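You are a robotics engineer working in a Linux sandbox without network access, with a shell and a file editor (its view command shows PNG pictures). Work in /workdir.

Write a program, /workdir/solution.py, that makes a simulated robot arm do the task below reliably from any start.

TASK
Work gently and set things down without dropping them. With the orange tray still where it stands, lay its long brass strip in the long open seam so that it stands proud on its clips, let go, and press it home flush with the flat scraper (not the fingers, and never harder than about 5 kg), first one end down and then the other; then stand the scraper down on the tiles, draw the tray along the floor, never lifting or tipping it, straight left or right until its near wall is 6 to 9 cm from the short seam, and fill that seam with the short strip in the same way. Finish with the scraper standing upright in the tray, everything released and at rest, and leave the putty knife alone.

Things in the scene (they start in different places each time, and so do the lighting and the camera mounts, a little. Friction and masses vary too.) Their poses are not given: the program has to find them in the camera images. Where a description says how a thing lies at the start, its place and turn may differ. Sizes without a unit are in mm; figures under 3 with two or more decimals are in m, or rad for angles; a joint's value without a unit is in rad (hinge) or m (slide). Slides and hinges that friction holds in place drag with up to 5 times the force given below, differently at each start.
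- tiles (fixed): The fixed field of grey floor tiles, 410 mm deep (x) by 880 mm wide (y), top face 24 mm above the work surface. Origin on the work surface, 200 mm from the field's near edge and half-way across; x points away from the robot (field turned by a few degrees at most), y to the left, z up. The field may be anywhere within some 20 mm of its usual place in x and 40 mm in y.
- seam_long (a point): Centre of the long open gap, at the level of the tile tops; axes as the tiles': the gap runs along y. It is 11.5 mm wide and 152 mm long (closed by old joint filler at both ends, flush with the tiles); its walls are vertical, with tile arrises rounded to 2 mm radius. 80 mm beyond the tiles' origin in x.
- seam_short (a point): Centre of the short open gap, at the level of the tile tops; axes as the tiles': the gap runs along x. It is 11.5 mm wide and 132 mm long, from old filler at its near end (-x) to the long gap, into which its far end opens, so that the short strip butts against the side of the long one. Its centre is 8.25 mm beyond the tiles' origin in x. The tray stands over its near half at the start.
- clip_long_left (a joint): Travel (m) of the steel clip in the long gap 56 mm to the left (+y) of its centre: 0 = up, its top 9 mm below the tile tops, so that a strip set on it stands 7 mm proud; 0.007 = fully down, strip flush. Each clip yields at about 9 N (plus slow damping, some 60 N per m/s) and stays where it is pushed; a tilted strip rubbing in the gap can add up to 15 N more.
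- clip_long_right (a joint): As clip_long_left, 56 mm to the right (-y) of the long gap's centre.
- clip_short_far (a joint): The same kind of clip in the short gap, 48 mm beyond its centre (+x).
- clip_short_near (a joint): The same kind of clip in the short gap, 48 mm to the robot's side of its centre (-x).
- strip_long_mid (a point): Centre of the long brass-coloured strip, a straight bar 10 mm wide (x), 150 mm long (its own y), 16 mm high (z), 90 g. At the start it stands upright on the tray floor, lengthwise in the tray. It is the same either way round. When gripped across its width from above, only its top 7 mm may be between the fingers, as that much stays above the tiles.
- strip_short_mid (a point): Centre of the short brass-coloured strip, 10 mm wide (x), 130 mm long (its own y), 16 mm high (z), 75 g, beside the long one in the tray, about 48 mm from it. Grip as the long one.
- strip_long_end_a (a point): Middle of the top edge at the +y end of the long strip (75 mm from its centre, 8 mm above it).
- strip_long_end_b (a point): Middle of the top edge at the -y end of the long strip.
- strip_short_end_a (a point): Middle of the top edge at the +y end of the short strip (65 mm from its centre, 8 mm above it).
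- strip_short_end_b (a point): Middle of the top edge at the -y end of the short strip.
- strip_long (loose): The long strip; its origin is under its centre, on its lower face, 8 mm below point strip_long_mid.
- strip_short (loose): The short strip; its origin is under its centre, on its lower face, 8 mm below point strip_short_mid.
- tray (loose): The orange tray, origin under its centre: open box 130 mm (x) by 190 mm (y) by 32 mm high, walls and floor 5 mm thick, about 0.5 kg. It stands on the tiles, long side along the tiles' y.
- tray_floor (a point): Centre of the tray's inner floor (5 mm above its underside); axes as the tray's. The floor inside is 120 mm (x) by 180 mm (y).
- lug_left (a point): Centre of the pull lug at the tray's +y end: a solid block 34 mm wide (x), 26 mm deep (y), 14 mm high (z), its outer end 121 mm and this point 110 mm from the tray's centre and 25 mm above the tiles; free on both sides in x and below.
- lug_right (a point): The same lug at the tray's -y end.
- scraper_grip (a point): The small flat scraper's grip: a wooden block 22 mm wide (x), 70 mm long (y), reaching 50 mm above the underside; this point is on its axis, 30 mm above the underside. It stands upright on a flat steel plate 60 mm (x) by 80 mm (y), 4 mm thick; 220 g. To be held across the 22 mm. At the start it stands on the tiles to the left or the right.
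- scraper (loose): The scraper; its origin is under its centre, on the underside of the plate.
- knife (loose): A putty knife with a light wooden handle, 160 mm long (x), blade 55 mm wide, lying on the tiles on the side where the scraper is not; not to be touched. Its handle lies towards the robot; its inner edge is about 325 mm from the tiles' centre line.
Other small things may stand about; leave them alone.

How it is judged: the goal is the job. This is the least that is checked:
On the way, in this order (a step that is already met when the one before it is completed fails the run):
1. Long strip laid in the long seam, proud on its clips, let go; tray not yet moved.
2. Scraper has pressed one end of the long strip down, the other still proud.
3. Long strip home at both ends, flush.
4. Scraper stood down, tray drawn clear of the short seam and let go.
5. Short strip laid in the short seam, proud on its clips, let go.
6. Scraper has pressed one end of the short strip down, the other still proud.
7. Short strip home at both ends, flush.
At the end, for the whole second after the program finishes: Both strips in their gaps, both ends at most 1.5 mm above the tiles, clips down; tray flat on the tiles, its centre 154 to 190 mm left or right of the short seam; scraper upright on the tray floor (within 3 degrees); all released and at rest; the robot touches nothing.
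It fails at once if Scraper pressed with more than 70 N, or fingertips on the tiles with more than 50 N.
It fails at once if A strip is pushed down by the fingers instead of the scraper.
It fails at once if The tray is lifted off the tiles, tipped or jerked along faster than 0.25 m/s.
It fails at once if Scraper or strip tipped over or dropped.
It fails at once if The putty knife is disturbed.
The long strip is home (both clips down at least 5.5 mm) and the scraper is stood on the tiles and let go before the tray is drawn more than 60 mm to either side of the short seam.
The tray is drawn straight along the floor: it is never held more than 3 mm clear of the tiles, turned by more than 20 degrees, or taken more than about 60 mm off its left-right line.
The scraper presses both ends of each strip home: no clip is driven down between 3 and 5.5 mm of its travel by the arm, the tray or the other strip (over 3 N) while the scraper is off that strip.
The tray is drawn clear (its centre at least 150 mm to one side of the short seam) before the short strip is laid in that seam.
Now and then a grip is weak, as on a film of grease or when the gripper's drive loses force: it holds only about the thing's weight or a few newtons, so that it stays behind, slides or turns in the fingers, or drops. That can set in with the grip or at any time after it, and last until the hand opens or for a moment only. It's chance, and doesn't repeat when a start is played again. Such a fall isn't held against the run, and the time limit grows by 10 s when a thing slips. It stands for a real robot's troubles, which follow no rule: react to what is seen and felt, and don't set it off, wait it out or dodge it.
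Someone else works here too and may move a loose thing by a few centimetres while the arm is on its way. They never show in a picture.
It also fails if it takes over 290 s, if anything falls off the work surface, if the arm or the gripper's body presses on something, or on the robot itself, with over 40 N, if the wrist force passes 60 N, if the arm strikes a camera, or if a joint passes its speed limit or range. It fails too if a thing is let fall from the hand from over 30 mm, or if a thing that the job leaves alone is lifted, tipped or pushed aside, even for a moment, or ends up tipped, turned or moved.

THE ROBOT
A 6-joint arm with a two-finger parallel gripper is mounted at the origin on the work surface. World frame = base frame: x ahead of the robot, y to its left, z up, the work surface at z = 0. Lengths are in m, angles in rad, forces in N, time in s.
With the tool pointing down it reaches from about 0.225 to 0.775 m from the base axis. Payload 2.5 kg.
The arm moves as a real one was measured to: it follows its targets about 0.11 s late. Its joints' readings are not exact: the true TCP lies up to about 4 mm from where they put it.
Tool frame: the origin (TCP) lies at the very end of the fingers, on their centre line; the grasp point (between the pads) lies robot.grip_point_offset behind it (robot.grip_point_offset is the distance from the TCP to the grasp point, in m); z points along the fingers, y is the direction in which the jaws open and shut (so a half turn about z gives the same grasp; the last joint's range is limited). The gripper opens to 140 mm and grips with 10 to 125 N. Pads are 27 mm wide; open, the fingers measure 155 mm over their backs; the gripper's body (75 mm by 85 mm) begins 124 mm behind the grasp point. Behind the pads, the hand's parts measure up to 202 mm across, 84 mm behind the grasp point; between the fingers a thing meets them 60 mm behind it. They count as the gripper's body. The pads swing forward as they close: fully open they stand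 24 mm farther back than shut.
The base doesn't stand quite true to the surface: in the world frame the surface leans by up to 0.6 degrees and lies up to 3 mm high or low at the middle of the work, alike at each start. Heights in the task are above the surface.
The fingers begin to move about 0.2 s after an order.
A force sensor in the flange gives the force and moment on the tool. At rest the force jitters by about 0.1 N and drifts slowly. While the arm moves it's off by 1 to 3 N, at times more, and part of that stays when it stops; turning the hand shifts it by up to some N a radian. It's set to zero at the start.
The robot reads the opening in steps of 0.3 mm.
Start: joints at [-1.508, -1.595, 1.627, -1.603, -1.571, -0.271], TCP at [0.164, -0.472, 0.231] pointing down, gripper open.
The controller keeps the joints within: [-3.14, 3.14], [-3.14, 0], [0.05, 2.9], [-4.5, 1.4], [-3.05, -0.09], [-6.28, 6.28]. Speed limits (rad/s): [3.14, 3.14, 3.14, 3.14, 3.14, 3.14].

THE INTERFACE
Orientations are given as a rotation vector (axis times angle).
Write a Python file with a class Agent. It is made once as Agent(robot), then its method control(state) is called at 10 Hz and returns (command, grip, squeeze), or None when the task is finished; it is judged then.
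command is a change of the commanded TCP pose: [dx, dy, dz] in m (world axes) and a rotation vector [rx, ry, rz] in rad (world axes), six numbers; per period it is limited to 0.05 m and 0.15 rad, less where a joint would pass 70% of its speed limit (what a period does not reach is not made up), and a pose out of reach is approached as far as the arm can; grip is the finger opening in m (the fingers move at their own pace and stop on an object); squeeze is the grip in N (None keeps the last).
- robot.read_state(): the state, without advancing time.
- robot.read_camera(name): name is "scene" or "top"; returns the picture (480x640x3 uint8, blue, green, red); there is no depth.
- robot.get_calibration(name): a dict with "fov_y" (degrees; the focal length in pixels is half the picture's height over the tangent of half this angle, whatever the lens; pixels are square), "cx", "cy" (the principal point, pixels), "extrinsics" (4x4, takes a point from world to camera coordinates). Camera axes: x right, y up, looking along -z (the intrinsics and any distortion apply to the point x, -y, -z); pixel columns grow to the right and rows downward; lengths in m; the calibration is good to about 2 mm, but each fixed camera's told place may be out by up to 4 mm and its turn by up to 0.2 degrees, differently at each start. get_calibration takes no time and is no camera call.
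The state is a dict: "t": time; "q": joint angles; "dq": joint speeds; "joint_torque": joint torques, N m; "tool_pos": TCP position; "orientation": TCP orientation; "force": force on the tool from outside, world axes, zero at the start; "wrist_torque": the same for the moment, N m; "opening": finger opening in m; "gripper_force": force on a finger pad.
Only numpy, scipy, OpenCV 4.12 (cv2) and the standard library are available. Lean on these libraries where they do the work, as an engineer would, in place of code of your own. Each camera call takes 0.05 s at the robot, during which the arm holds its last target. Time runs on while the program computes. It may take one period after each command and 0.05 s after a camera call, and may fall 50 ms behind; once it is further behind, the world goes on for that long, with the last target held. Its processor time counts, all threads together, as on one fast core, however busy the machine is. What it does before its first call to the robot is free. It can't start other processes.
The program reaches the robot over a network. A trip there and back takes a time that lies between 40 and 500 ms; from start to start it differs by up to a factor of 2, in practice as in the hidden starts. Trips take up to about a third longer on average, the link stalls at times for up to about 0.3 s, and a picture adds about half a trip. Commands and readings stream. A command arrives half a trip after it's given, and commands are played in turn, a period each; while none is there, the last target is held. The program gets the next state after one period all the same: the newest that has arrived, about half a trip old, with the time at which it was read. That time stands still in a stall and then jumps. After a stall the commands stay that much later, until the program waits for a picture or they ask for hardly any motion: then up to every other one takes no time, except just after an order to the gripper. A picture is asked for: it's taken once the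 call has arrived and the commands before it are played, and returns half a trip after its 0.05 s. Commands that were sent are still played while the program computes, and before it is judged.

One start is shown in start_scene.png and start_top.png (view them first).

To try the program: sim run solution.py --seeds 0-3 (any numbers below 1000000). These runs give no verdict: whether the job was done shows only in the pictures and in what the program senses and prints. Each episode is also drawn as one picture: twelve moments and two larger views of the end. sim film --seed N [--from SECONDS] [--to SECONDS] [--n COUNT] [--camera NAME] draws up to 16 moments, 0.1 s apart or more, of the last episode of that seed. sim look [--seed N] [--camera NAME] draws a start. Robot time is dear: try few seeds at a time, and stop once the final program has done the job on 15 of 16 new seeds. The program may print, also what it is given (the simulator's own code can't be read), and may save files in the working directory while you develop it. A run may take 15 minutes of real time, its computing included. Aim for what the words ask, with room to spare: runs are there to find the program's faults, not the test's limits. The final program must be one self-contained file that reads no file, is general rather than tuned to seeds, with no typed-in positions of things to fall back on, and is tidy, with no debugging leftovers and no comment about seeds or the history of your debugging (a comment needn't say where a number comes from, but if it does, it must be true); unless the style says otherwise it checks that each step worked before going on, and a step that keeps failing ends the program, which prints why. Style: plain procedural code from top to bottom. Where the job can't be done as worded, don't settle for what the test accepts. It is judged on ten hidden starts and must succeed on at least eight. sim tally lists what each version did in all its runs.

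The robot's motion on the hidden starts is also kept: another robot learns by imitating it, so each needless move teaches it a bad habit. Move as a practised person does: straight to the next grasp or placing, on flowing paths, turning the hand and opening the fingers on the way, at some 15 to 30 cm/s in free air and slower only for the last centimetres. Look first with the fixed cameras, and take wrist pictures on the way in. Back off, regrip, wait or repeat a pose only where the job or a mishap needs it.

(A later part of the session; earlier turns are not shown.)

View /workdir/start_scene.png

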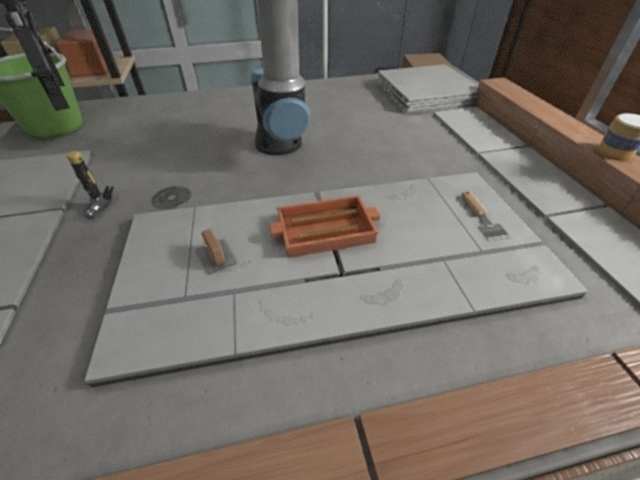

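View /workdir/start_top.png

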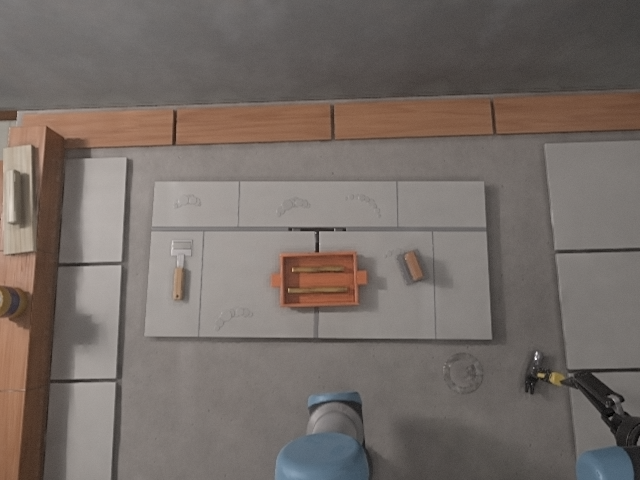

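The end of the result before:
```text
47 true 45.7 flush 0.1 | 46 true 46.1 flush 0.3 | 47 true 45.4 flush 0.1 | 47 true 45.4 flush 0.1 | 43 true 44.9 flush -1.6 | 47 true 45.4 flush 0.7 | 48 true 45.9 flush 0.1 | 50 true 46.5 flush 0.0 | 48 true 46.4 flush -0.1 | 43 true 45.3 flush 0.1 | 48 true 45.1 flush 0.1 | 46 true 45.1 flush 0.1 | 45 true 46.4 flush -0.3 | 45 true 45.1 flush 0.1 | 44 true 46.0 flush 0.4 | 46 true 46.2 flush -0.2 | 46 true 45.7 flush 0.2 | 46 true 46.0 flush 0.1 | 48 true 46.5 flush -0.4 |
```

```bash
cd /workdir && wc -l solution.py && sed -n 1,480p solution.py
```

```bash
cd /workdir && sed -n 480,1100p solution.py
```

```text
1039 solution.py
"""Fill the two open tile seams with the brass strips.

Positions are in the field frame: the tiles' axes, with z = 0 on the tile tops.
A pose on the floor is (x, y, yaw); the hand's yaw is the direction in which its jaws shut.
Everything that moves the arm is a generator that yields one command per control period.
"""
from types import SimpleNamespace

import cv2
import numpy as np
from scipy.ndimage import gaussian_filter1d
from scipy.optimize import least_squares, nnls
from scipy.spatial.transform import Rotation
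from scipy.special import ndtr

PERIOD = 0.1
COLOUR_BLUR = 2.0         # pixels; the cameras show colour less sharply than brightness
SENSOR_LEVER = 0.296      # from the force sensor to the fingertips

# The field and the things on it.
TILE_TOP = 0.024
GAP = 0.0115
LONG_X = 0.080
PROUD = 0.007
STRIP_WIDTH, STRIP_HEIGHT = 0.010, 0.016
SEAT = PROUD - STRIP_HEIGHT
LENGTH = {"long": 0.150, "short": 0.130}
SEAM = {"long": (LONG_X, 0.0, 0.0), "short": (0.0085, 0.0, np.pi / 2)}
CLIP = {"long": 0.056, "short": 0.048}
TRAY_FLOOR, TRAY_HEIGHT = 0.005, 0.032
PLATE_HALF = 0.030

# How they are handled.
LABEL = {"long": "long strip", "short": "short strip", "scraper": "scraper", "tray": "tray"}
WIDTH = {"long": 0.010, "short": 0.010, "scraper": 0.022, "tray": 0.034}
OPENING = {"long": 0.030, "short": 0.030, "scraper": 0.052, "tray": 0.060}
SQUEEZE = {"long": 40.0, "short": 40.0, "scraper": 14.0, "tray": 50.0}
PRESS_SQUEEZE = 80.0
STRIP_HANG = 0.0105       # a strip's underside below the fingertips, so that they hold its top 5.5 mm
SCRAPER_HOLD = 0.006      # fingertips above the scraper's underside, just clear of its plate
SCRAPER_CARRY = 0.047     # high enough that a scraper left behind leaves the fingers instead of being dragged
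LUG_HOLD = (0.116, 0.012)  # fingertips on a lug: from the tray's centre, above the tiles
HOVER = 0.014             # a strip's underside above its seam while it is sighted
TRAY_GOAL = 0.172
CLEAR = 0.065             # fingertip height that passes over everything
PRESS_FORCES = (32.0, 45.0)  # the second only if the first is not enough
GIVE = 0.00003            # m per period that the hand yields to each newton from the side
TRIES = 5


class Mishap(Exception):
    """A step did not work and may be tried again."""


class GiveUp(Exception):
    """The job cannot be finished."""


# ---------------------------------------------------------------- geometry

def frame(rotvec, position):
    matrix = np.eye(4)
    matrix[:3, :3] = Rotation.from_rotvec(rotvec).as_matrix()
    matrix[:3, 3] = position
    return matrix


def apply(matrix, points):
    return np.asarray(points) @ matrix[:3, :3].T + matrix[:3, 3]


def placed(points, pose, z=0.0):
    """Points of a thing, in the field frame, when it stands at a pose and a height."""
    c, s = np.cos(pose[2]), np.sin(pose[2])
    return np.asarray(points) @ np.array([[c, s, 0], [-s, c, 0], [0, 0, 1]]) + (pose[0], pose[1], z)


def relative(point, pose):
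    """A field point's (x, y) in the axes of a thing at a pose."""
    return placed([point[0] - pose[0], point[1] - pose[1], 0], (0, 0, -pose[2]))[:2]


def half_turn(angle):
    return (angle + np.pi / 2) % np.pi - np.pi / 2


def box(width, length, bottom, top):
    return np.array([(i * width / 2, j * length / 2, z) for z in (bottom, top)
                     for i, j in ((-1, -1), (1, -1), (1, 1), (-1, 1))])


def grid(xs, ys, z):
    x, y = np.meshgrid(xs, ys, indexing="ij")
    return np.stack([x, y, np.full_like(x, z)], -1)


BOX_FACES = np.array([[4, 5, 6, 7], [0, 1, 5, 4], [1, 2, 6, 5], [2, 3, 7, 6], [3, 0, 4, 7]])
STRIP_BOX = {name: box(STRIP_WIDTH, length, 0, STRIP_HEIGHT) for name, length in LENGTH.items()}
TRAY_BOX = box(0.130, 0.190, 0, TRAY_HEIGHT)
LUG_BOXES = [box(0.040, 0.032, 0.016, 0.034) + (0, y, 0) for y in (-0.110, 0.110)]
GRIP_BOX = box(0.022, 0.070, 0.004, 0.050)


# ---------------------------------------------------------------- cameras

def focal(cam):
    return 240 / np.tan(np.radians(cam["fov_y"]) / 2)


def project(cam, points):
    p = apply(cam["extrinsics"], points)
    return np.stack([cam["cx"] - focal(cam) * p[..., 0] / p[..., 2],
                     cam["cy"] + focal(cam) * p[..., 1] / p[..., 2]], -1)


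def on_plane(cam, pixels, z):
    """Where the rays through some pixels meet a level plane."""
    u, v = np.moveaxis(pixels, -1, 0)
    pose = np.linalg.inv(cam["extrinsics"])
    rays = np.stack([u - cam["cx"], cam["cy"] - v, np.full_like(u, -focal(cam))], -1) @ pose[:3, :3].T
    return pose[:3, 3] + rays * (z - pose[2, 3]) / rays[..., 2:]


def sample(image, cam, points):
    u, v = np.moveaxis(project(cam, points).astype(np.float32), -1, 0)
    return cv2.remap(image, u, v, cv2.INTER_LINEAR, borderMode=cv2.BORDER_REPLICATE)


def silhouette(cam, solids, margin=0):
    """Mask of the pixels that some convex solids cover."""
    mask = np.zeros((480, 640), np.uint8)
    for corners in solids:
        hull = cv2.convexHull(np.round(project(cam, corners) * 16).astype(np.int32))
        cv2.fillConvexPoly(mask, hull, 1, shift=4)
    if margin:
        mask = cv2.dilate(mask, cv2.getStructuringElement(cv2.MORPH_ELLIPSE, (2 * margin + 1,) * 2))
    return mask > 0


# ---------------------------------------------------------------- finding the field

def rough_field(grey, cam):
    """The field's place in the world, from the dark T of the two open seams."""
    step = 0.002
    xs, ys = np.arange(0.25, 0.80, step), np.arange(-0.45, 0.45, step)
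    plan = sample(grey, cam, grid(xs, ys, TILE_TOP))
    dark = 1 - plan / np.maximum(cv2.morphologyEx(plan, cv2.MORPH_CLOSE, np.ones((11, 11))), 1)
    patch = grid(np.arange(-30, 31) * step, np.arange(-130, 131) * step, 0)
    matches = []
    for yaw in np.radians(np.arange(-9, 10)):
        x, y, _ = np.moveaxis(placed(patch, (0, 0, -yaw)), -1, 0)
        tee = (abs(x) < GAP / 2) * np.where(abs(y) < 0.076, 0.8, 0.25) + 0.8 * ((abs(y) < GAP / 2) & (x < -GAP / 2))
        _, score, _, (j, i) = cv2.minMaxLoc(cv2.matchTemplate(dark, tee.astype(np.float32), cv2.TM_CCOEFF_NORMED))
        matches.append((score, xs[i + 30], ys[j + 130], yaw))
    score, x, y, yaw = max(matches)
    if score < 0.5:
        raise GiveUp("the open seams are not to be seen")
    return np.array([0, 0, yaw, x - LONG_X * np.cos(yaw), y - LONG_X * np.sin(yaw), TILE_TOP])


def field_marks():
    """Short pieces of the field's filled joints and outer edges: x, y, normal, joint width (0 for an edge)."""
    marks = []
    for side in (-1, 1):
        for y in side * np.arange(0.10, 0.43, 0.025):
            marks += [(LONG_X, y, 1, 0, GAP), (0.21, y, 1, 0, 0), (-0.20, y, -1, 0, 0)]
        for x in np.arange(-0.18, 0.20, 0.025):
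            marks.append((x, side * 0.44, 0, side, 0))
            if abs(x - LONG_X) > 0.02:
                marks.append((x, side * (0.21 if x > LONG_X else 0.30), 0, 1, 0.004))
    return np.array(marks)


def find_marks(grey, cam, reach):
    """The marks seen within reach of where the camera expects them, and their pixels."""
    marks = field_marks()
    step = 0.0005
    across = np.arange(-reach - 0.012, reach + 0.012, step)
    centre, normal = np.pad(marks[:, :2], ((0, 0), (0, 1))), np.pad(marks[:, 2:4], ((0, 0), (0, 1)))
    lines = centre[:, None] + normal[:, None] * across[:, None]
    along = np.cross(normal, (0, 0, 1))[:, None]
    profiles = np.mean([sample(grey, cam, lines + along * t) for t in np.linspace(-0.011, 0.011, 9)], 0)
    slopes = gaussian_filter1d(profiles / profiles.max(1, keepdims=True), 2.5, axis=1, order=1)
    seen, pixels = [], []
    for mark, slope, middle, direction in zip(marks, slopes, centre, normal):
        half = round(mark[4] / 2 / step)
        score = np.roll(slope, -half) - np.roll(slope, half) if half else -slope
        i = np.argmax(np.where(abs(across) <= reach, score, -1))
        bend = score[i - 1] - 2 * score[i] + score[i + 1]
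        if score[i] > 0.003 and bend < 0 and abs(across[i]) < reach - step:
            pixel = project(cam, middle + direction * (across[i] + step * (score[i - 1] - score[i + 1]) / (2 * bend)))
            if 8 < pixel[0] < 632 and 8 < pixel[1] < 472:
                seen.append(mark)
                pixels.append(pixel)
    return np.array(seen), np.array(pixels)


def register(pictures, told):
    """Fit the field's pose and both cameras' small errors to the tile pattern.

    Returns the field-to-world matrix and the cameras, now calibrated in the field frame.
    """
    greys = {name: cv2.cvtColor(p, cv2.COLOR_BGR2GRAY).astype(np.float32) for name, p in pictures.items()}
    prior = np.r_[rough_field(greys["top"], told["top"]), np.zeros(12)]
    spread = np.r_[0.01, 0.01, 1, 1, 1, 0.003, np.tile([0.0015] * 3 + [0.002] * 3, 2)]

    def cameras(p):
        field, *errors = (frame(q[:3], q[3:]) for q in p.reshape(3, 6))
        return {name: dict(cam, extrinsics=error @ cam["extrinsics"] @ field)
                for (name, cam), error in zip(told.items(), errors)}

    def residuals(p, seen):
        parts = [(p - prior) / spread]
        for name, cam in cameras(p).items():
            marks, pixels = seen[name]
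            miss = ((on_plane(cam, pixels, 0)[:, :2] - marks[:, :2]) * marks[:, 2:4]).sum(1)
            miss /= np.where(marks[:, 4] > 0, 0.0004, 0.002)
            parts.append(2 * np.sign(miss) * np.sqrt(np.log1p(miss ** 2 / 4)))
        return np.concatenate(parts)

    p = prior
    for reach in (0.016, 0.004):
        seen = {name: find_marks(greys[name], cam, reach) for name, cam in cameras(p).items()}
        p = least_squares(residuals, p, args=(seen,), x_scale=np.minimum(spread, 0.003), ftol=1e-4, max_nfev=30).x
    return frame(p[:3], p[3:6]), cameras(p)


# ---------------------------------------------------------------- finding things

def hand_solids(w):
    """Generous outlines of the fingers, the hand, and the scraper if it is held."""
    spread = w.state["opening"]
    solids = [np.vstack([box(spread + 0.024, 0.036, -0.003, -0.003), box(spread + 0.036, 0.040, 0.05, 0.05)]),
              np.vstack([box(spread + 0.036, 0.040, 0.05, 0.05), box(spread + 0.120, 0.046, 0.11, 0.14)]),
              box(0.11, 0.11, 0.14, 0.40)]
    if w.held == "scraper":
        solids.append(box(0.075, 0.095, -0.012, 0.046))
    return [placed(solid, (*w.pos[:2], w.yaw), w.pos[2]) for solid in solids]


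def make_view(w, name, picture):
    """A picture with the tiles balanced to white, and the mask of what the hand hides."""
    cam = w.cams[name]
    tiles = sample(picture, cam, grid(np.arange(-0.19, 0.2, 0.02), np.arange(-0.4, 0.4, 0.02), 0))
    white = np.median(tiles.reshape(-1, 3), 0).astype(np.float32)
    blue, green, red = cv2.split(picture.astype(np.float32) / white)
    return SimpleNamespace(name=name, cam=cam, blue=blue, green=green, red=red,
                           hidden=silhouette(cam, hand_solids(w)))


def look(w):
    """A view from the scene camera (the arm hides its work from the top one), kept until the arm moves."""
    if w.view is None:
        picture = w.robot.read_camera("scene")
        w.state = w.robot.read_state()
        w.view = make_view(w, "scene", picture)
    return w.view


def face_cover(cam, corners, pixels, blur):
    """How much of each pixel each visible face of a box covers; the top face comes first."""
    quads = project(cam, corners)[BOX_FACES]
    edge = np.roll(quads, -1, 1) - quads
    visible = edge[:, 0, 0] * edge[:, 1, 1] < edge[:, 0, 1] * edge[:, 1, 0]
    normal = edge[..., ::-1] * (1, -1) / (np.linalg.norm(edge, axis=2, keepdims=True) + 1e-9)
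    inside = ndtr(((pixels @ normal.reshape(-1, 2).T).reshape(-1, 5, 4) - (quads * normal).sum(2)) / blur)
    return visible * np.maximum(inside[..., :2] + inside[..., 2:] - 1, 0).prod(2)


def fit_box(layers, corners_at, start, knots=1, top_differs=True):
    """Fit the parameters of a box's place to some layers: camera, colour map, pixels to ignore, brightness.

    The box's colour is left free at a few knots along its length. Where a layer has a brightness, the
    colour is taken to follow it, so that shading on the box does not pull the fit.
    Returns the parameters and the share of the colour's spread that they leave unexplained.
    """
    patches = []
    for cam, colour, ignore, light in layers:
        near = silhouette(cam, [corners_at(start)], 6)
        if np.count_nonzero(near & ~ignore) < 40:
            continue
        left, top, width, height = cv2.boundingRect(near.astype(np.uint8))
        window = np.s_[top:top + height, left:left + width]
        used = (near & ~ignore)[window].ravel()
        pixels = np.mgrid[window][::-1].reshape(2, -1).T
        values = colour[window].ravel().astype(float)
        if light is None:
            chosen = np.flatnonzero(used)[::1 + used.sum() // 1500]
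            pixels, values, shading = pixels[chosen], values[chosen], None
        else:
            values, shading = values[used], light[window]
        a, b = project(cam, corners_at(start)[[4, 7]])
        along = np.clip((pixels - a) @ (b - a) / np.sum((b - a) ** 2), 0, 1)
        blend = np.maximum(1 - abs(along[:, None] * (knots - 1) - np.arange(knots)), 0)
        patches.append((cam, pixels, blend, shading, used, (values - values.mean()) / (values.std() + 1e-6)))
    if not patches:
        return start, 1.0
    unit = np.array([0.002, 0.002, 0.04, 0.006][:len(start)])

    def residuals(step):
        parts = []
        for cam, pixels, blend, shading, used, values in patches:
            cover = face_cover(cam, corners_at(start + step * unit), pixels, COLOUR_BLUR if shading is None else 0.6)
            groups = np.hsplit(cover, [1]) if top_differs else [cover]
            basis = np.hstack([group.sum(1, keepdims=True) * blend for group in groups])
            if shading is not None:
                sharp = basis.reshape(*shading.shape, -1) * shading[..., None]
                basis = cv2.GaussianBlur(sharp, (0, 0), COLOUR_BLUR).reshape(basis.shape)[used]
            basis = basis - basis.mean(0)
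            parts.append(basis @ nnls(basis, values)[0] - values)
        return np.concatenate(parts)

    fit = least_squares(residuals, 0 * unit, ftol=1e-4, max_nfev=12)
    return start + fit.x * unit, fit.fun.std()


def search(layer, corners, z, around, reach, yaws, count=1):
    """The best few rough poses of a box that stands at height z within reach of a place.

    Those that match less than half as well as the best are left out.
    """
    cam, colour, ignore, _ = layer
    middle = z + corners[:, 2].mean()
    centre = np.array([around[0], around[1], middle])
    extent = project(cam, placed(corners, (*around[:2], 0), z)) - project(cam, centre)
    radius = int(np.linalg.norm(extent, axis=1).max()) + 10
    area = project(cam, box(2 * reach[0], 2 * reach[1], 0, 0) + centre)
    low, high = np.clip(area.min(0), 0, (638, 478)).astype(int), np.clip(area.max(0), 1, (639, 479)).astype(int)
    padded = np.pad(np.where(ignore, 0, colour).astype(np.float32), radius)
    window = padded[low[1]:high[1] + 2 * radius + 1, low[0]:high[0] + 2 * radius + 1]
    scores = []
    for yaw in yaws:
        outline = project(cam, placed(corners, (*around[:2], yaw), z)) - project(cam, centre) + radius
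        shape = np.zeros((2 * radius + 1,) * 2, np.float32)
        cv2.fillConvexPoly(shape, cv2.convexHull(np.round(outline * 16).astype(np.int32)), 1, shift=4)
        surround = cv2.dilate(shape, np.ones((11, 11))) - shape
        scores.append(cv2.matchTemplate(window, shape / shape.sum() - surround / surround.sum(), cv2.TM_CCORR))
    scores, poses = np.array(scores), []
    least = scores.max() / 2
    while not poses or (len(poses) < count and scores.max() > least):
        k, row, column = np.unravel_index(scores.argmax(), scores.shape)
        pose = np.r_[on_plane(cam, low + np.array([column, row], float), middle)[:2], yaws[k]]
        poses.append(pose)
        scores[:, silhouette(cam, [placed(corners, pose, z)], 5)[low[1]:high[1] + 1, low[0]:high[0] + 1]] = -1
    return poses


def brightness(view):
    return 0.30 * view.red + 0.59 * view.green + 0.11 * view.blue


def orangeness(view):
    return (view.red - view.blue) / (cv2.GaussianBlur(view.red + view.green + view.blue, (0, 0), 1.5) + 0.15)


def find_tray(w, views, around, reach):
    layers = [(v.cam, np.clip(orangeness(v), 0, 0.16), v.hidden, None) for v in views]
    pose, = search(layers[0], TRAY_BOX, 0, around, reach, np.radians(np.arange(-18, 19, 6)))
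    for _ in range(2):
        lugs = [placed(lug, pose) for lug in LUG_BOXES]
        bare = [(cam, colour, hidden | silhouette(cam, lugs, 3), None) for cam, colour, hidden, _ in layers]
        pose, error = fit_box(bare, lambda p: placed(TRAY_BOX, p), pose, top_differs=False)
    if error > 0.7:
        raise Mishap("the tray is not to be seen")
    return pose


def tray_solids(w):
    return [placed(solid, w.pose["tray"]) for solid in [TRAY_BOX] + LUG_BOXES]


def in_tray(w, pose):
    return (abs(relative(pose, w.pose["tray"])) < (0.060, 0.090)).all()


def at_seam(pose, name):
    return (abs(relative(pose, SEAM[name])) < (0.005, 0.020)).all() and abs(half_turn(pose[2] - SEAM[name][2])) < 0.08


def floor_under(w, pose, name):
    """The height of a loose strip's underside: in the tray, on the tiles, or with one end in its seam."""
    if in_tray(w, pose):
        return TRAY_FLOOR
    return SEAT / 2 if at_seam(pose, name) else 0.0


def tray_hue(w, view):
    """The tray's share of green, by which brass is told from orange."""
    points = placed(grid(np.linspace(-0.055, 0.055, 20), np.linspace(-0.085, 0.085, 20), 0.02), w.pose["tray"])
    blue, green, red = (sample(c, view.cam, points) for c in (view.blue, view.green, view.red))
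    return np.percentile((green - blue) / np.maximum(red - blue, 0.01), 35)


def hidden_for_strip(w, view, name):
    """What the hand hides, and the other strip once that is in its seam."""
    other = [placed(STRIP_BOX[n], SEAM[n], -STRIP_HEIGHT)[4:] for n in w.laid if n != name]
    return view.hidden | silhouette(view.cam, other, 4)


def brass_layer(w, view, name):
    """Brass against the tiles or the inside of the tray."""
    brass = np.maximum(view.green - view.blue - w.hue[view.name] * (view.red - view.blue), 0)
    mouth = placed(box(0.118, 0.178, TRAY_HEIGHT, TRAY_HEIGHT), w.pose["tray"])
    walls = silhouette(view.cam, tray_solids(w), 2) & ~silhouette(view.cam, [mouth])
    return view.cam, brass, hidden_for_strip(w, view, name) | walls, None


def yellow_layer(w, view, name):
    """The stronger contrast of brass against bare tiles."""
    ignore = hidden_for_strip(w, view, name) | silhouette(view.cam, tray_solids(w), 4)
    return view.cam, (view.red + view.green) / 2 - view.blue, ignore, brightness(view)


def clear_of_walls(w, pose, name):
    """Whether a strip could stand at a pose: wholly in the tray or wholly outside it."""
    axis = placed(np.outer(np.linspace(-0.48, 0.48, 15), (0, LENGTH[name], 0)), pose)
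    x, y = abs(np.array([relative(point, w.pose["tray"]) for point in axis])).T
    return ((x < 0.056) & (y < 0.092)).all() or ((x > 0.066) | (y > 0.095)).all()


def find_strip(w, views, name, around, reach, yaws):
    """The pose of a loose strip: the bar of brass that has the right length."""
    layers = [brass_layer(w, v, name) for v in views]
    rough = search(layers[0], STRIP_BOX[name][4:], TRAY_FLOOR, around, reach, yaws, 3)
    shortest, longest = (0.136, 0.170) if name == "long" else (0.100, 0.142)
    found = []
    for pose in rough:
        z = floor_under(w, pose, name)
        beside = [placed(STRIP_BOX[name], other, TRAY_FLOOR) for other in rough if other is not pose]
        alone = [(cam, brass, ignore | silhouette(cam, beside, 3), None) for cam, brass, ignore, _ in layers]
        fit = np.r_[pose, 0.140]
        for _ in range(2):
            fit, error = fit_box(alone, lambda p: placed(box(STRIP_WIDTH, p[3], 0, STRIP_HEIGHT), p, z), fit, knots=3)
        if error < 0.6 and shortest < fit[3] < longest and clear_of_walls(w, fit, name):
            found.append((error + 30 * abs(fit[3] - LENGTH[name]), fit[:3]))
    if not found:
        raise Mishap(f"the {LABEL[name]} is not to be seen")
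    return min(found, key=lambda f: f[0])[1]


def height_in_seam(w, view, name):
    """How high a strip's higher end stands above the tiles; infinite if it is not seen in its seam.

    The short strip points at the camera, which can only tell the height of its near end.
    """
    def corners(heights):
        solid = STRIP_BOX[name].copy()
        solid[4:, 2] = np.repeat(heights, 2)
        solid[:4, 2] = np.minimum(solid[4:, 2] - 0.0001, 0)
        return placed(solid, SEAM[name])

    heights, error = fit_box([yellow_layer(w, view, name)], corners, np.full(2, 0.004), knots=2, top_differs=False)
    if error > 0.45:
        return np.inf
    return heights.max() if name == "long" else heights[1]


def find_scraper(w, views, around, reach):
    """The scraper's pose, from its wooden grip."""
    layers = []
    for v in views:
        others = tray_solids(w) + [placed(STRIP_BOX[name], SEAM[name], SEAT) for name in w.laid]
        beyond = ~silhouette(v.cam, [box(0.41, 0.88, 0, 0.055)])
        layers.append((v.cam, v.red - v.blue, v.hidden | beyond | silhouette(v.cam, others, 4), None))

    def fit(start):
        return fit_box(layers, lambda p: placed(GRIP_BOX, p), start)

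    rough, = search(layers[0], GRIP_BOX, 0, around, reach, np.radians(np.arange(-90, 90, 15)))
    pose, _ = min((fit(rough + (0, 0, turn)) for turn in (0, -1, 1)), key=lambda f: f[1])
    pose, error = fit(pose)
    if error > 0.6:
        raise Mishap("the scraper is not to be seen")
    return pose


def tell_scraper_from_knife(w, views):
    """Roughly where the scraper is. The knife's wooden handle, on the other side, can look much like it,
    but it lies low: taken for the tall grip, it appears in a different place to each camera."""
    sightings = []
```

```text
    sightings = []
    for side in (-1, 1):
        try:
            first = find_scraper(w, views[:1], (0, side * 0.28), (0.19, 0.15))
            second = find_scraper(w, views[1:], first, (0.06, 0.06))
            sightings.append((np.linalg.norm(first[:2] - second[:2]), first))
        except Mishap:
            continue
    if not sightings or min(s[0] for s in sightings) > 0.018:
        raise GiveUp("the scraper is not to be seen")
    return min(sightings, key=lambda s: s[0])[1]


def scraper_in_tray(w, view):
    """Whether the scraper stands on the tray's floor: its plate hides the orange there, clear of the walls."""
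    tray = w.pose["tray"]
    floor = grid(np.arange(-0.058, 0.035, 0.002), np.arange(-0.080, 0.081, 0.002), TRAY_FLOOR + 0.004)
    orange = sample(orangeness(view), view.cam, placed(floor, tray))
    covered = orange < 0.65 * np.percentile(orange, 80)
    if not 0.0012 < covered.sum() * 0.002 ** 2 < 0.0080:
        return False
    return abs(floor[covered][:, 1].mean()) < 0.045


def plate_height(w, view):
    """How high the scraper is that hangs over the tray, from where its plate's far edge hides the orange."""
    heights = np.arange(TRAY_FLOOR, SCRAPER_CARRY + 0.010, 0.001)
    pose = (*w.pos[:2], w.pose["tray"][2])
    edge = np.array([placed(grid([PLATE_HALF], np.linspace(-0.025, 0.025, 11), z)[0], pose) for z in heights])
    orange = sample(orangeness(view), view.cam, edge).mean(1)
    return heights[gaussian_filter1d(orange, 2, order=1).argmin()]


def survey(w):
    """Find the field and everything on it, before the arm comes into the pictures."""
    pictures = {name: w.robot.read_camera(name) for name in ("top", "scene")}
    w.field, w.cams = register(pictures, {name: w.robot.get_calibration(name) for name in pictures})
    w.pos = apply(np.linalg.inv(w.field), w.sent_pos)
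    jaws = w.field[:3, :3].T @ w.sent_turn.apply((0, 1, 0))
    w.yaw = np.arctan2(-jaws[1], -jaws[0])
    views = [make_view(w, name, picture) for name, picture in pictures.items()]
    w.pose["tray"] = find_tray(w, views, (0, 0), (0.15, 0.15))
    w.hue = {v.name: tray_hue(w, v) for v in views}
    yaws = w.pose["tray"][2] + np.radians(np.arange(-12, 13, 3))
    for name in LENGTH:
        w.pose[name] = find_strip(w, views, name, w.pose["tray"], (0.05, 0.04), yaws)
    w.pose["scraper"] = find_scraper(w, views, tell_scraper_from_knife(w, views), (0.02, 0.02))


# ---------------------------------------------------------------- moving

def measured(w):
    """Where the fingertips were last read to be."""
    return apply(np.linalg.inv(w.field), w.state["tool_pos"]) - w.offset


def tick(w):
    """Command the pose in w.pos and w.yaw for one period, and watch what the hand holds."""
    position = apply(w.field, w.pos + w.offset)
    turn = Rotation.from_matrix(w.field[:3, :3]) * Rotation.from_euler("xz", (np.pi, w.yaw - np.pi / 2))
    command = np.r_[position - w.sent_pos, (turn * w.sent_turn.inv()).as_rotvec()]
    w.sent_pos, w.sent_turn, w.view = position, turn, None
    yield command, w.opening, w.squeeze
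    w.forces = w.forces[-11:] + [w.state["force"][2]]
    if w.held and w.state["opening"] < WIDTH[w.held] - 0.006:
        name = w.held
        note_place(w)
        w.held = None
        raise Mishap(f"the {LABEL[name]} slipped out of the fingers")


def set_pose(w, name, pose):
    """Record a thing's pose; what stands in the tray goes with it."""
    if name == "tray":
        old = w.pose["tray"]
        for other in [n for n in w.pose if n != "tray" and in_tray(w, w.pose[n])]:
            x, y, _ = placed((*relative(w.pose[other], old), 0), pose)
            w.pose[other] = np.array([x, y, w.pose[other][2] + pose[2] - old[2]])
    w.pose[name] = pose


def note_place(w):
    """Remember that the thing in the hand is about where the hand is."""
    lug = (0, w.side * LUG_HOLD[0], 0) if w.held == "tray" else (0, 0, 0)
    yaw = w.pose["tray"][2] if w.held == "tray" else w.yaw
    set_pose(w, w.held, np.r_[(measured(w) - placed(lug, (0, 0, yaw)))[:2], yaw])
    w.unsure.add(w.held)


def glide(w, points, yaw=None, opening=None, speed=0.19):
    """Move through points in one flowing motion: each leg starts before the last has ended.

    The hand turns, and the fingers take their new opening, during the longest leg.
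    """
    start, start_yaw = w.pos, w.yaw
    legs = np.diff(np.vstack([start, points]), axis=0)
    lengths = np.linalg.norm(legs, axis=1)
    times = np.maximum(lengths / speed, np.sqrt(lengths * 6) + 0.02)
    main = np.linalg.norm(legs[:, :2], axis=1).argmax()
    turn = 0.0 if yaw is None else half_turn(yaw - start_yaw)
    if abs(start_yaw + turn) > 3.5:
        turn -= np.pi * np.sign(start_yaw + turn)
    times[main] = max(times[main], abs(turn) / 0.9)
    begins = np.r_[0, np.cumsum(times[:-1] - 0.5 * np.minimum(times[:-1], times[1:]))]
    total = begins[-1] + times[-1]
    for t in np.linspace(0, total, int(np.ceil(total / PERIOD)) + 1)[1:]:
        done = (1 - np.cos(np.pi * np.clip((t - begins) / times, 0, 1))) / 2
        w.pos, w.yaw = start + done @ legs, start_yaw + turn * done[main]
        if opening is not None and done[main] > 0.1:
            w.opening = opening
        yield from tick(w)


def above(point, z):
    return np.array([point[0], point[1], z])


def go_over(w, point, z, yaw, opening):
    """Take the empty hand to height z over a point, passing above whatever stands between."""
    points = [above(point, z)]
    if np.linalg.norm(points[0] - w.pos) < 0.001:
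        return
    if w.pos[2] < CLEAR - 0.01:
        points.insert(0, above(w.pos, CLEAR))
    yield from glide(w, points, yaw, opening)


def come_down(w, point, yaw):
    """Lower the open hand to a point, first moving across if the thing there has shifted."""
    shifted = np.linalg.norm(point[:2] - w.pos[:2]) > 0.001
    yield from glide(w, [above(point, w.pos[2]), point] if shifted else [point], yaw)


def settle(w, within):
    """Let the arm catch up with its target."""
    for _ in range(10):
        if np.linalg.norm(measured(w) - w.pos) < within:
            return
        yield from tick(w)


def arrive(w):
    """Let the arm all but catch up, unless it meets something first; returns the vertical force in free air."""
    free = np.median(w.forces)
    for _ in range(10):
        if np.linalg.norm(measured(w) - w.pos) < 0.0015 or w.state["force"][2] > free + 5:
            break
        yield from tick(w)
    return min(w.state["force"][2], free + 1.5)


def sink(w, force, floor, speed=0.010):
    """One period of going down, with the target never so far ahead that it could push harder than force.

    That holds however late the readings are. The arm's stiffness falls with its reach.
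    """
    stiffness = 5400 / np.sum(w.sent_pos[:2] ** 2)
    lead = measured(w)[2] - force / stiffness
    w.pos = above(w.pos, min(w.pos[2], max(w.pos[2] - speed * PERIOD, lead, floor)))
    yield from tick(w)


def touch(w, floor, force):
    """Go down gently until something is felt; returns the height there, or None on reaching the floor."""
    rest = yield from arrive(w)
    deadline = w.state["t"] + 12
    while w.state["force"][2] - rest < 2.5:
        if measured(w)[2] < floor + 0.0003 or w.state["t"] > deadline:
            return None
        yield from sink(w, force, floor)
    w.pos = above(w.pos, measured(w)[2])
    return w.pos[2]


def opening_for(w, name):
    """The opening with which to go round a thing; less for a strip close to a wall or to the other strip."""
    pose = w.pose[name]
    if name not in LENGTH or not in_tray(w, pose):
        return OPENING[name]
    room = [0.060 - abs(relative(pose, w.pose["tray"])[0])]
    room += [abs(relative(pose, w.pose[n])[0]) - STRIP_WIDTH / 2 for n in LENGTH if n != name and n not in w.laid]
    return np.clip(2 * (min(room) - 0.012), 0.017, OPENING[name])


def grasp(w, name):
    """Shut the fingers and check that they hold something of the right width firmly."""
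    w.opening, w.squeeze, w.shut_on = 0.0, SQUEEZE[name], name
    for _ in range(15):
        before = w.state["opening"]
        yield from tick(w)
        if w.state["gripper_force"] > 0.7 * w.squeeze and abs(w.state["opening"] - before) < 0.001:
            break
    if not -0.005 < w.state["opening"] - WIDTH[name] < 0.002 or w.state["gripper_force"] < 0.5 * w.squeeze:
        w.unsure.add(name)
        raise Mishap(f"no firm grip on the {LABEL[name]} (the fingers are {1000 * w.state['opening']:.0f} mm apart)")
    w.held, w.hang = name, SCRAPER_HOLD if name == "scraper" else STRIP_HANG


def release(w, name):
    """Open the fingers clear of a thing."""
    w.held, w.shut_on, w.opening = None, None, opening_for(w, name)
    for _ in range(20):
        yield from tick(w)
        if w.state["opening"] > WIDTH[name] + 0.004:
            return
    raise GiveUp("the fingers do not open")


def update_pose(w, name, seen, tolerance):
    """Take a new sighting if the thing may have moved; else the first, from two cameras, is the better."""
    old = w.pose[name]
    moved = np.linalg.norm(seen[:2] - old[:2]) > tolerance or abs(half_turn(seen[2] - old[2])) > 20 * tolerance
    if moved or name in w.unsure:
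        set_pose(w, name, seen)
    w.unsure.discard(name)


def set_down(w, place, yaw, floor, carry):
    """Carry what the hand holds to a place, at height carry or above; stand it there and let go."""
    name, hang = w.held, w.hang
    route = [above(point, max(carry + hang, w.pos[2])) for point in (w.pos, place)]
    yield from glide(w, route + [above(place, floor + hang + 0.004)], yaw)
    z = yield from touch(w, floor + hang - 0.008, 16)
    w.pose[name] = np.r_[w.pos[:2], w.yaw]
    yield from release(w, name)
    if z is None:
        w.unsure.add(name)
        raise Mishap(f"the {LABEL[name]} was not felt to touch down")


# ---------------------------------------------------------------- the strips

def go_over_strip(w, name):
    yield from go_over(w, w.pose[name], CLEAR, w.pose[name][2], opening_for(w, name))


def pick_strip(w, name):
    """Take a strip by its top. The first time, the fingertips gauge the floor beside it."""
    yield from go_over_strip(w, name)
    update_pose(w, "tray", find_tray(w, [look(w)], w.pose["tray"], (0.06, 0.06)), 0.005)
    turns = np.arange(-90, 90, 4) if name in w.unsure else np.arange(-24, 25, 4)
    seen = find_strip(w, [look(w)], name, w.pose[name], (0.08, 0.08), w.pose[name][2] + np.radians(turns))
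    update_pose(w, name, seen, 0.003)
    pose = w.pose[name]
    floor, w.opening = floor_under(w, pose, name), opening_for(w, name)
    if w.gauged:
        yield from come_down(w, above(pose, floor + STRIP_HANG), pose[2])
    else:
        yield from come_down(w, above(pose, floor + 0.004), pose[2])
        z = yield from touch(w, floor - 0.010, 26)
        if z is None:
            raise Mishap("no floor was felt beside the strip")
        w.offset[2], w.gauged = z - floor, True
        w.pos = above(w.pos, floor)
        yield from glide(w, [above(pose, floor + STRIP_HANG)])
    yield from grasp(w, name)


def strip_miss(w, name):
    """How far the strip in the hand is from being over its seam."""
    layer = yellow_layer(w, look(w), name)
    z, xy = measured(w)[2] - w.hang, w.pos[:2]
    for _ in range(2):
        xy, error = fit_box([layer], lambda p: placed(STRIP_BOX[name], (*p, w.yaw), z), xy, knots=2, top_differs=False)
    if error > 0.45 or np.linalg.norm(xy - w.pos[:2]) > 0.015:
        raise Mishap(f"the {LABEL[name]} does not sit right in the fingers")
    return xy - SEAM[name][:2]


def feel_in(w):
    """Lower the held strip, giving way to the seam's rounded edges; returns how high its underside stops."""
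    rest = yield from arrive(w)
    rest_torque, deadline = np.array(w.state["wrist_torque"]), w.state["t"] + 8
    while True:
        depth = measured(w)[2] - w.hang
        near_clips = depth < SEAT + 0.0025
        if w.state["force"][2] - rest > (2.5 if near_clips else 7) or depth < SEAT - 0.002 or w.state["t"] > deadline:
            w.pos = above(w.pos, depth + w.hang)
            return depth
        push = np.cross(w.state["wrist_torque"] - rest_torque, (0, 0, -1)) @ w.field[:3, :3] / SENSOR_LEVER
        if np.linalg.norm(push) > 1:
            w.pos = above(w.pos + GIVE * push, w.pos[2])
        yield from sink(w, 10 if near_clips else 22, w.hang + SEAT - 0.003)


def insert_strip(w, name):
    """Line the held strip up with its seam and lower it on to the clips; if it catches, try close by."""
    aim = None
    shifts = [(0, 0), (0, 0.0017), (0, -0.0017), (0.002, 0), (-0.002, 0), (0, 0.0034), (0, -0.0034)]
    while shifts and w.hang < STRIP_HEIGHT:
        if aim is None:
            yield from settle(w, 0.0005)
            aim = w.pos[:2] - strip_miss(w, name)
        start = placed((*shifts[0], w.hang + 0.0015), (*aim, SEAM[name][2]))
        yield from glide(w, [above(w.pos, start[2]), start] if w.pos[2] < start[2] else [start])
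        depth = yield from feel_in(w)
        if depth < SEAT + 0.0025:
            return
        if depth > 0.001:
            # It met the tiles early, so it has slid down in the fingers and was sighted at the wrong height.
            w.hang, aim = w.hang + depth, None
            yield from glide(w, [above(w.pos, w.hang + HOVER)])
        else:
            shifts.pop(0)
    raise Mishap(f"the {LABEL[name]} does not go into its seam")


def is_laid(w, name):
    """Go on to the scraper, and see from there whether the strip stands on its clips."""
    yield from go_over_scraper(w)
    return height_in_seam(w, look(w), name) < PROUD + 0.004


def lay_strip(w, name):
    """Bring a strip from where it stands into its seam, proud on the clips, and let go."""
    if not (at_seam(w.pose[name], name) and (yield from is_laid(w, name))):
        yield from pick_strip(w, name)
        seam = SEAM[name]
        carry = STRIP_HANG + (TRAY_HEIGHT + 0.008 if in_tray(w, w.pos) else HOVER)
        route = [above(w.pos, carry), above(seam, carry), above(seam, STRIP_HANG + HOVER)]
        yield from glide(w, route, seam[2], speed=0.16)
        yield from insert_strip(w, name)
        if name == "long":
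            # The seam has shown by how much the arm and the cameras disagree in x.
            w.offset[0] += w.pos[0] - LONG_X
            w.pos = np.r_[LONG_X, w.pos[1:]]
        note_place(w)
        yield from release(w, name)
        if not (yield from is_laid(w, name)):
            raise Mishap(f"the {LABEL[name]} does not stand in its seam")
    w.laid.append(name)


# ---------------------------------------------------------------- the scraper

def go_over_scraper(w):
    yield from go_over(w, w.pose["scraper"], 0.095, w.pose["scraper"][2], OPENING["scraper"])


def pick_scraper(w):
    """Take the scraper by its grip. If it was lost it may stand on a strip, so then its plate is felt for."""
    yield from go_over_scraper(w)
    lost = "scraper" in w.unsure
    update_pose(w, "scraper", find_scraper(w, [look(w)], w.pose["scraper"], (0.09, 0.09)), 0.009)
    pose = w.pose["scraper"]
    if lost and np.hypot(pose[0] - 0.04, pose[1]) < 0.14:
        yield from come_down(w, above(pose, SCRAPER_HOLD + PROUD + 0.002), pose[2])
        if (yield from touch(w, SCRAPER_HOLD, 16)) is not None:
            yield from glide(w, [w.pos + (0, 0, 0.003)])
    else:
        yield from come_down(w, above(pose, SCRAPER_HOLD), pose[2])
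    yield from grasp(w, "scraper")


def round_tray(w, start, end):
    """A point by which the scraper passes the tray's far corner, if its straight way is too close."""
    for point in np.linspace(start[:2], end[:2], 20):
        x, y = np.maximum(abs(relative(point, w.pose["tray"])) - (0.065, 0.121), 0)
        if np.hypot(x, y) < 0.055 and abs(start[1] - w.pose["tray"][1]) > 0.121:
            return [placed((0.135, np.sign(start[1] - w.pose["tray"][1]) * 0.175, 0), w.pose["tray"])]
    return []


def press_end(w):
    """Press the strip under the plate's edge down until it stops, flush."""
    w.squeeze = PRESS_SQUEEZE
    rest = yield from arrive(w)
    met, track, deadline = None, [], w.state["t"] + 12
    for limit in PRESS_FORCES:
        while True:
            z, t, force = measured(w)[2], w.state["t"], w.state["force"][2] - rest
            if met is None and force > 3:
                met = z
            track.append((t, z))
            before = [height for time, height in track if time < t - 0.18]
            if force > 0.7 * limit and before and before[-1] - z < 0.0003:
                break
            loose = w.state["opening"] > WIDTH["scraper"] + 0.002 or w.state["gripper_force"] < 8
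            if loose or t > deadline or z < 0:
                raise Mishap("the scraper gave way in the fingers")
            yield from sink(w, limit, -0.01)
        if met - z > PROUD - 0.0012 or z < w.hang + 0.0015:
            w.pos, w.hang = above(w.pos, z), z
            return
    raise Mishap("the strip does not go down under the greatest allowed force")


def press_strip(w, name):
    """Press a strip home, first the end nearer the scraper and then the other, and keep hold of the scraper.

    The plate's edge is put on one clip at a time, so that the strip does not see-saw on it.
    """
    if not w.held:
        yield from pick_scraper(w)
    seam = np.array(SEAM[name])
    along = placed((0, 1, 0), (0, 0, seam[2]))[:2]
    along *= np.sign(along @ (w.pos[:2] - seam[:2]))
    if name == "long":
        # Keep the plate off the tray, should that stand close to the seam.
        seam[0] += np.clip(placed(TRAY_BOX, w.pose["tray"])[:, 0].max() + 0.050 - LONG_X, 0, 0.02)
    first = seam[:2] + along * (CLIP[name] + 0.002 + PLATE_HALF)
    second = seam[:2] - along * (CLIP[name] - 0.010 - PLATE_HALF)
    ready = PROUD + 0.003
    route = [above(point, w.hang + SCRAPER_CARRY) for point in (w.pos, *round_tray(w, w.pos, first), first)]
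    yield from glide(w, route + [above(first, w.hang + ready)], seam[2] + np.pi / 2)
    yield from press_end(w)
    yield from glide(w, [above(first, w.hang + ready), above(second, w.hang + ready)])
    yield from press_end(w)


def rest_scraper(w, carry):
    """Stand the scraper on the tiles beyond the long seam's end, on the side the tray does not go to."""
    yield from set_down(w, (LONG_X + 0.005, -w.side * 0.135), None, 0.0, carry)


def put_scraper_by(w):
    """Stand the scraper aside and go on to the tray's lug."""
    if not w.held:
        yield from pick_scraper(w)
    yield from rest_scraper(w, 0.006)
    yield from go_over_lug(w)


def bring_scraper_over_tray(w):
    """Carry the scraper over the tray's middle, unless it has already come to stand in the tray."""
    if not w.held:
        yield from go_over_scraper(w)
        if in_tray(w, w.pose["scraper"]) and scraper_in_tray(w, look(w)):
            return
        yield from pick_scraper(w)
    route = [above(point, w.hang + SCRAPER_CARRY) for point in (w.pos, w.pose["tray"])]
    if np.linalg.norm(route[-1] - w.pos) > 0.001:
        yield from glide(w, route, w.pose["tray"][2])


def stow_scraper(w):
    """Stand the scraper in the middle of the tray, and leave it."""
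    yield from bring_scraper_over_tray(w)
    update_pose(w, "tray", find_tray(w, [look(w)], w.pose["tray"], (0.06, 0.06)), 0.008)
    if w.held:
        slid = SCRAPER_CARRY - plate_height(w, look(w))
        if slid > 0.004:
            w.hang += slid
        yield from set_down(w, w.pose["tray"], w.pose["tray"][2], TRAY_FLOOR, TRAY_FLOOR)
        yield from go_over_scraper(w)
    if not scraper_in_tray(w, look(w)):
        raise Mishap("the scraper does not stand in the tray")


# ---------------------------------------------------------------- the tray

def lug_point(w):
    return placed((0, w.side * LUG_HOLD[0], LUG_HOLD[1]), w.pose["tray"])


def go_over_lug(w):
    yield from go_over(w, lug_point(w), CLEAR, w.pose["tray"][2], OPENING["tray"])


def tray_in_place(w):
    return abs(w.side * w.pose["tray"][1] - TRAY_GOAL) < 0.010


def draw_tray(w):
    """Draw the tray by its leading lug until it is clear of the short seam."""
    yield from go_over_lug(w)
    update_pose(w, "tray", find_tray(w, [look(w)], w.pose["tray"], (0.06, 0.12)), 0.005)
    yield from come_down(w, lug_point(w), w.pose["tray"][2])
    yield from grasp(w, "tray")
    shift = np.array([0, w.side * TRAY_GOAL - w.pose["tray"][1], 0])
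    # Sinking a little on the way keeps the lug pressed down rather than raised if the floor is misjudged.
    yield from glide(w, [w.pos + shift - (0, 0, 0.0004)], speed=0.09)
    yield from settle(w, 0.003)
    yield from release(w, "tray")
    set_pose(w, "tray", w.pose["tray"] + shift)
    if "short" in w.laid:
        yield from go_over_lug(w)
    else:
        yield from go_over_strip(w, "short")
    update_pose(w, "tray", find_tray(w, [look(w)], w.pose["tray"], (0.06, 0.12)), 0.005)
    if not tray_in_place(w):
        raise Mishap("the tray did not come the whole way")


# ---------------------------------------------------------------- the job

def empty_hand(w):
    """After a mishap, put down what is still held, or open the fingers."""
    if w.held == "scraper":
        yield from rest_scraper(w, PROUD + 0.007)
    elif w.held in LENGTH:
        beside = (LONG_X + 0.030, 0) if w.held == "long" else (0, -w.side * 0.030)
        yield from set_down(w, beside, None, 0.0, 0.008)
    elif w.shut_on:
        yield from release(w, w.shut_on)


def attempt(w, step, *args):
    """Do a step, and again after a mishap, a few times at most."""
    for number in range(TRIES):
        try:
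            if number:
                yield from empty_hand(w)
            return (yield from step(w, *args))
        except Mishap as mishap:
            print(f"{w.state['t']:.0f} s: {mishap}.")
            w.view = None
    raise GiveUp(f"{step.__name__.replace('_', ' ')} failed {TRIES} times")


def press_until_flush(w, name, move_on):
    """Press a strip, move on towards the next step, and see from there that the strip is flush."""
    for _ in range(TRIES):
        yield from attempt(w, press_strip, name)
        yield from attempt(w, move_on)
        if height_in_seam(w, look(w), name) < 0.0025:
            return
        print(f"{w.state['t']:.0f} s: the {LABEL[name]} is not flush.")
    raise GiveUp(f"the {LABEL[name]} does not stay flush")


def job(w):
    survey(w)
    w.side = np.sign(w.pose["scraper"][1])
    yield from attempt(w, lay_strip, "long")
    yield from press_until_flush(w, "long", put_scraper_by)
    yield from attempt(w, draw_tray)
    yield from attempt(w, lay_strip, "short")
    yield from press_until_flush(w, "short", bring_scraper_over_tray)
    yield from attempt(w, stow_scraper)
    if not tray_in_place(w):
        yield from attempt(w, draw_tray)
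    print("Done.")


class Agent:
    """Runs the job. All that the program knows is kept in one record, called w above:

    pos, yaw, opening, squeeze: what is commanded; offset: the arm's reading less the truth;
    held, hang: the thing in the hand, and how far its underside is below the fingertips;
    pose: where each loose thing is; unsure: those that may not be there; laid: the strips in their seams;
    side: +1 or -1, the way the tray is drawn, which is away from the knife.
    """

    def __init__(self, robot):
        state = robot.read_state()
        self.world = SimpleNamespace(
            robot=robot, state=state, forces=[], view=None,
            sent_pos=np.array(state["tool_pos"]), sent_turn=Rotation.from_rotvec(state["orientation"]),
            offset=np.zeros(3), gauged=False, opening=state["opening"], squeeze=None,
            held=None, hang=0.0, shut_on=None, pose={}, unsure=set(), laid=[])
        self.steps = job(self.world)

    def control(self, state):
        self.world.state = state
        try:
            return next(self.steps, None)
        except (Mishap, GiveUp) as reason:
            print(f"Stopped: {reason}.")
            return None
```

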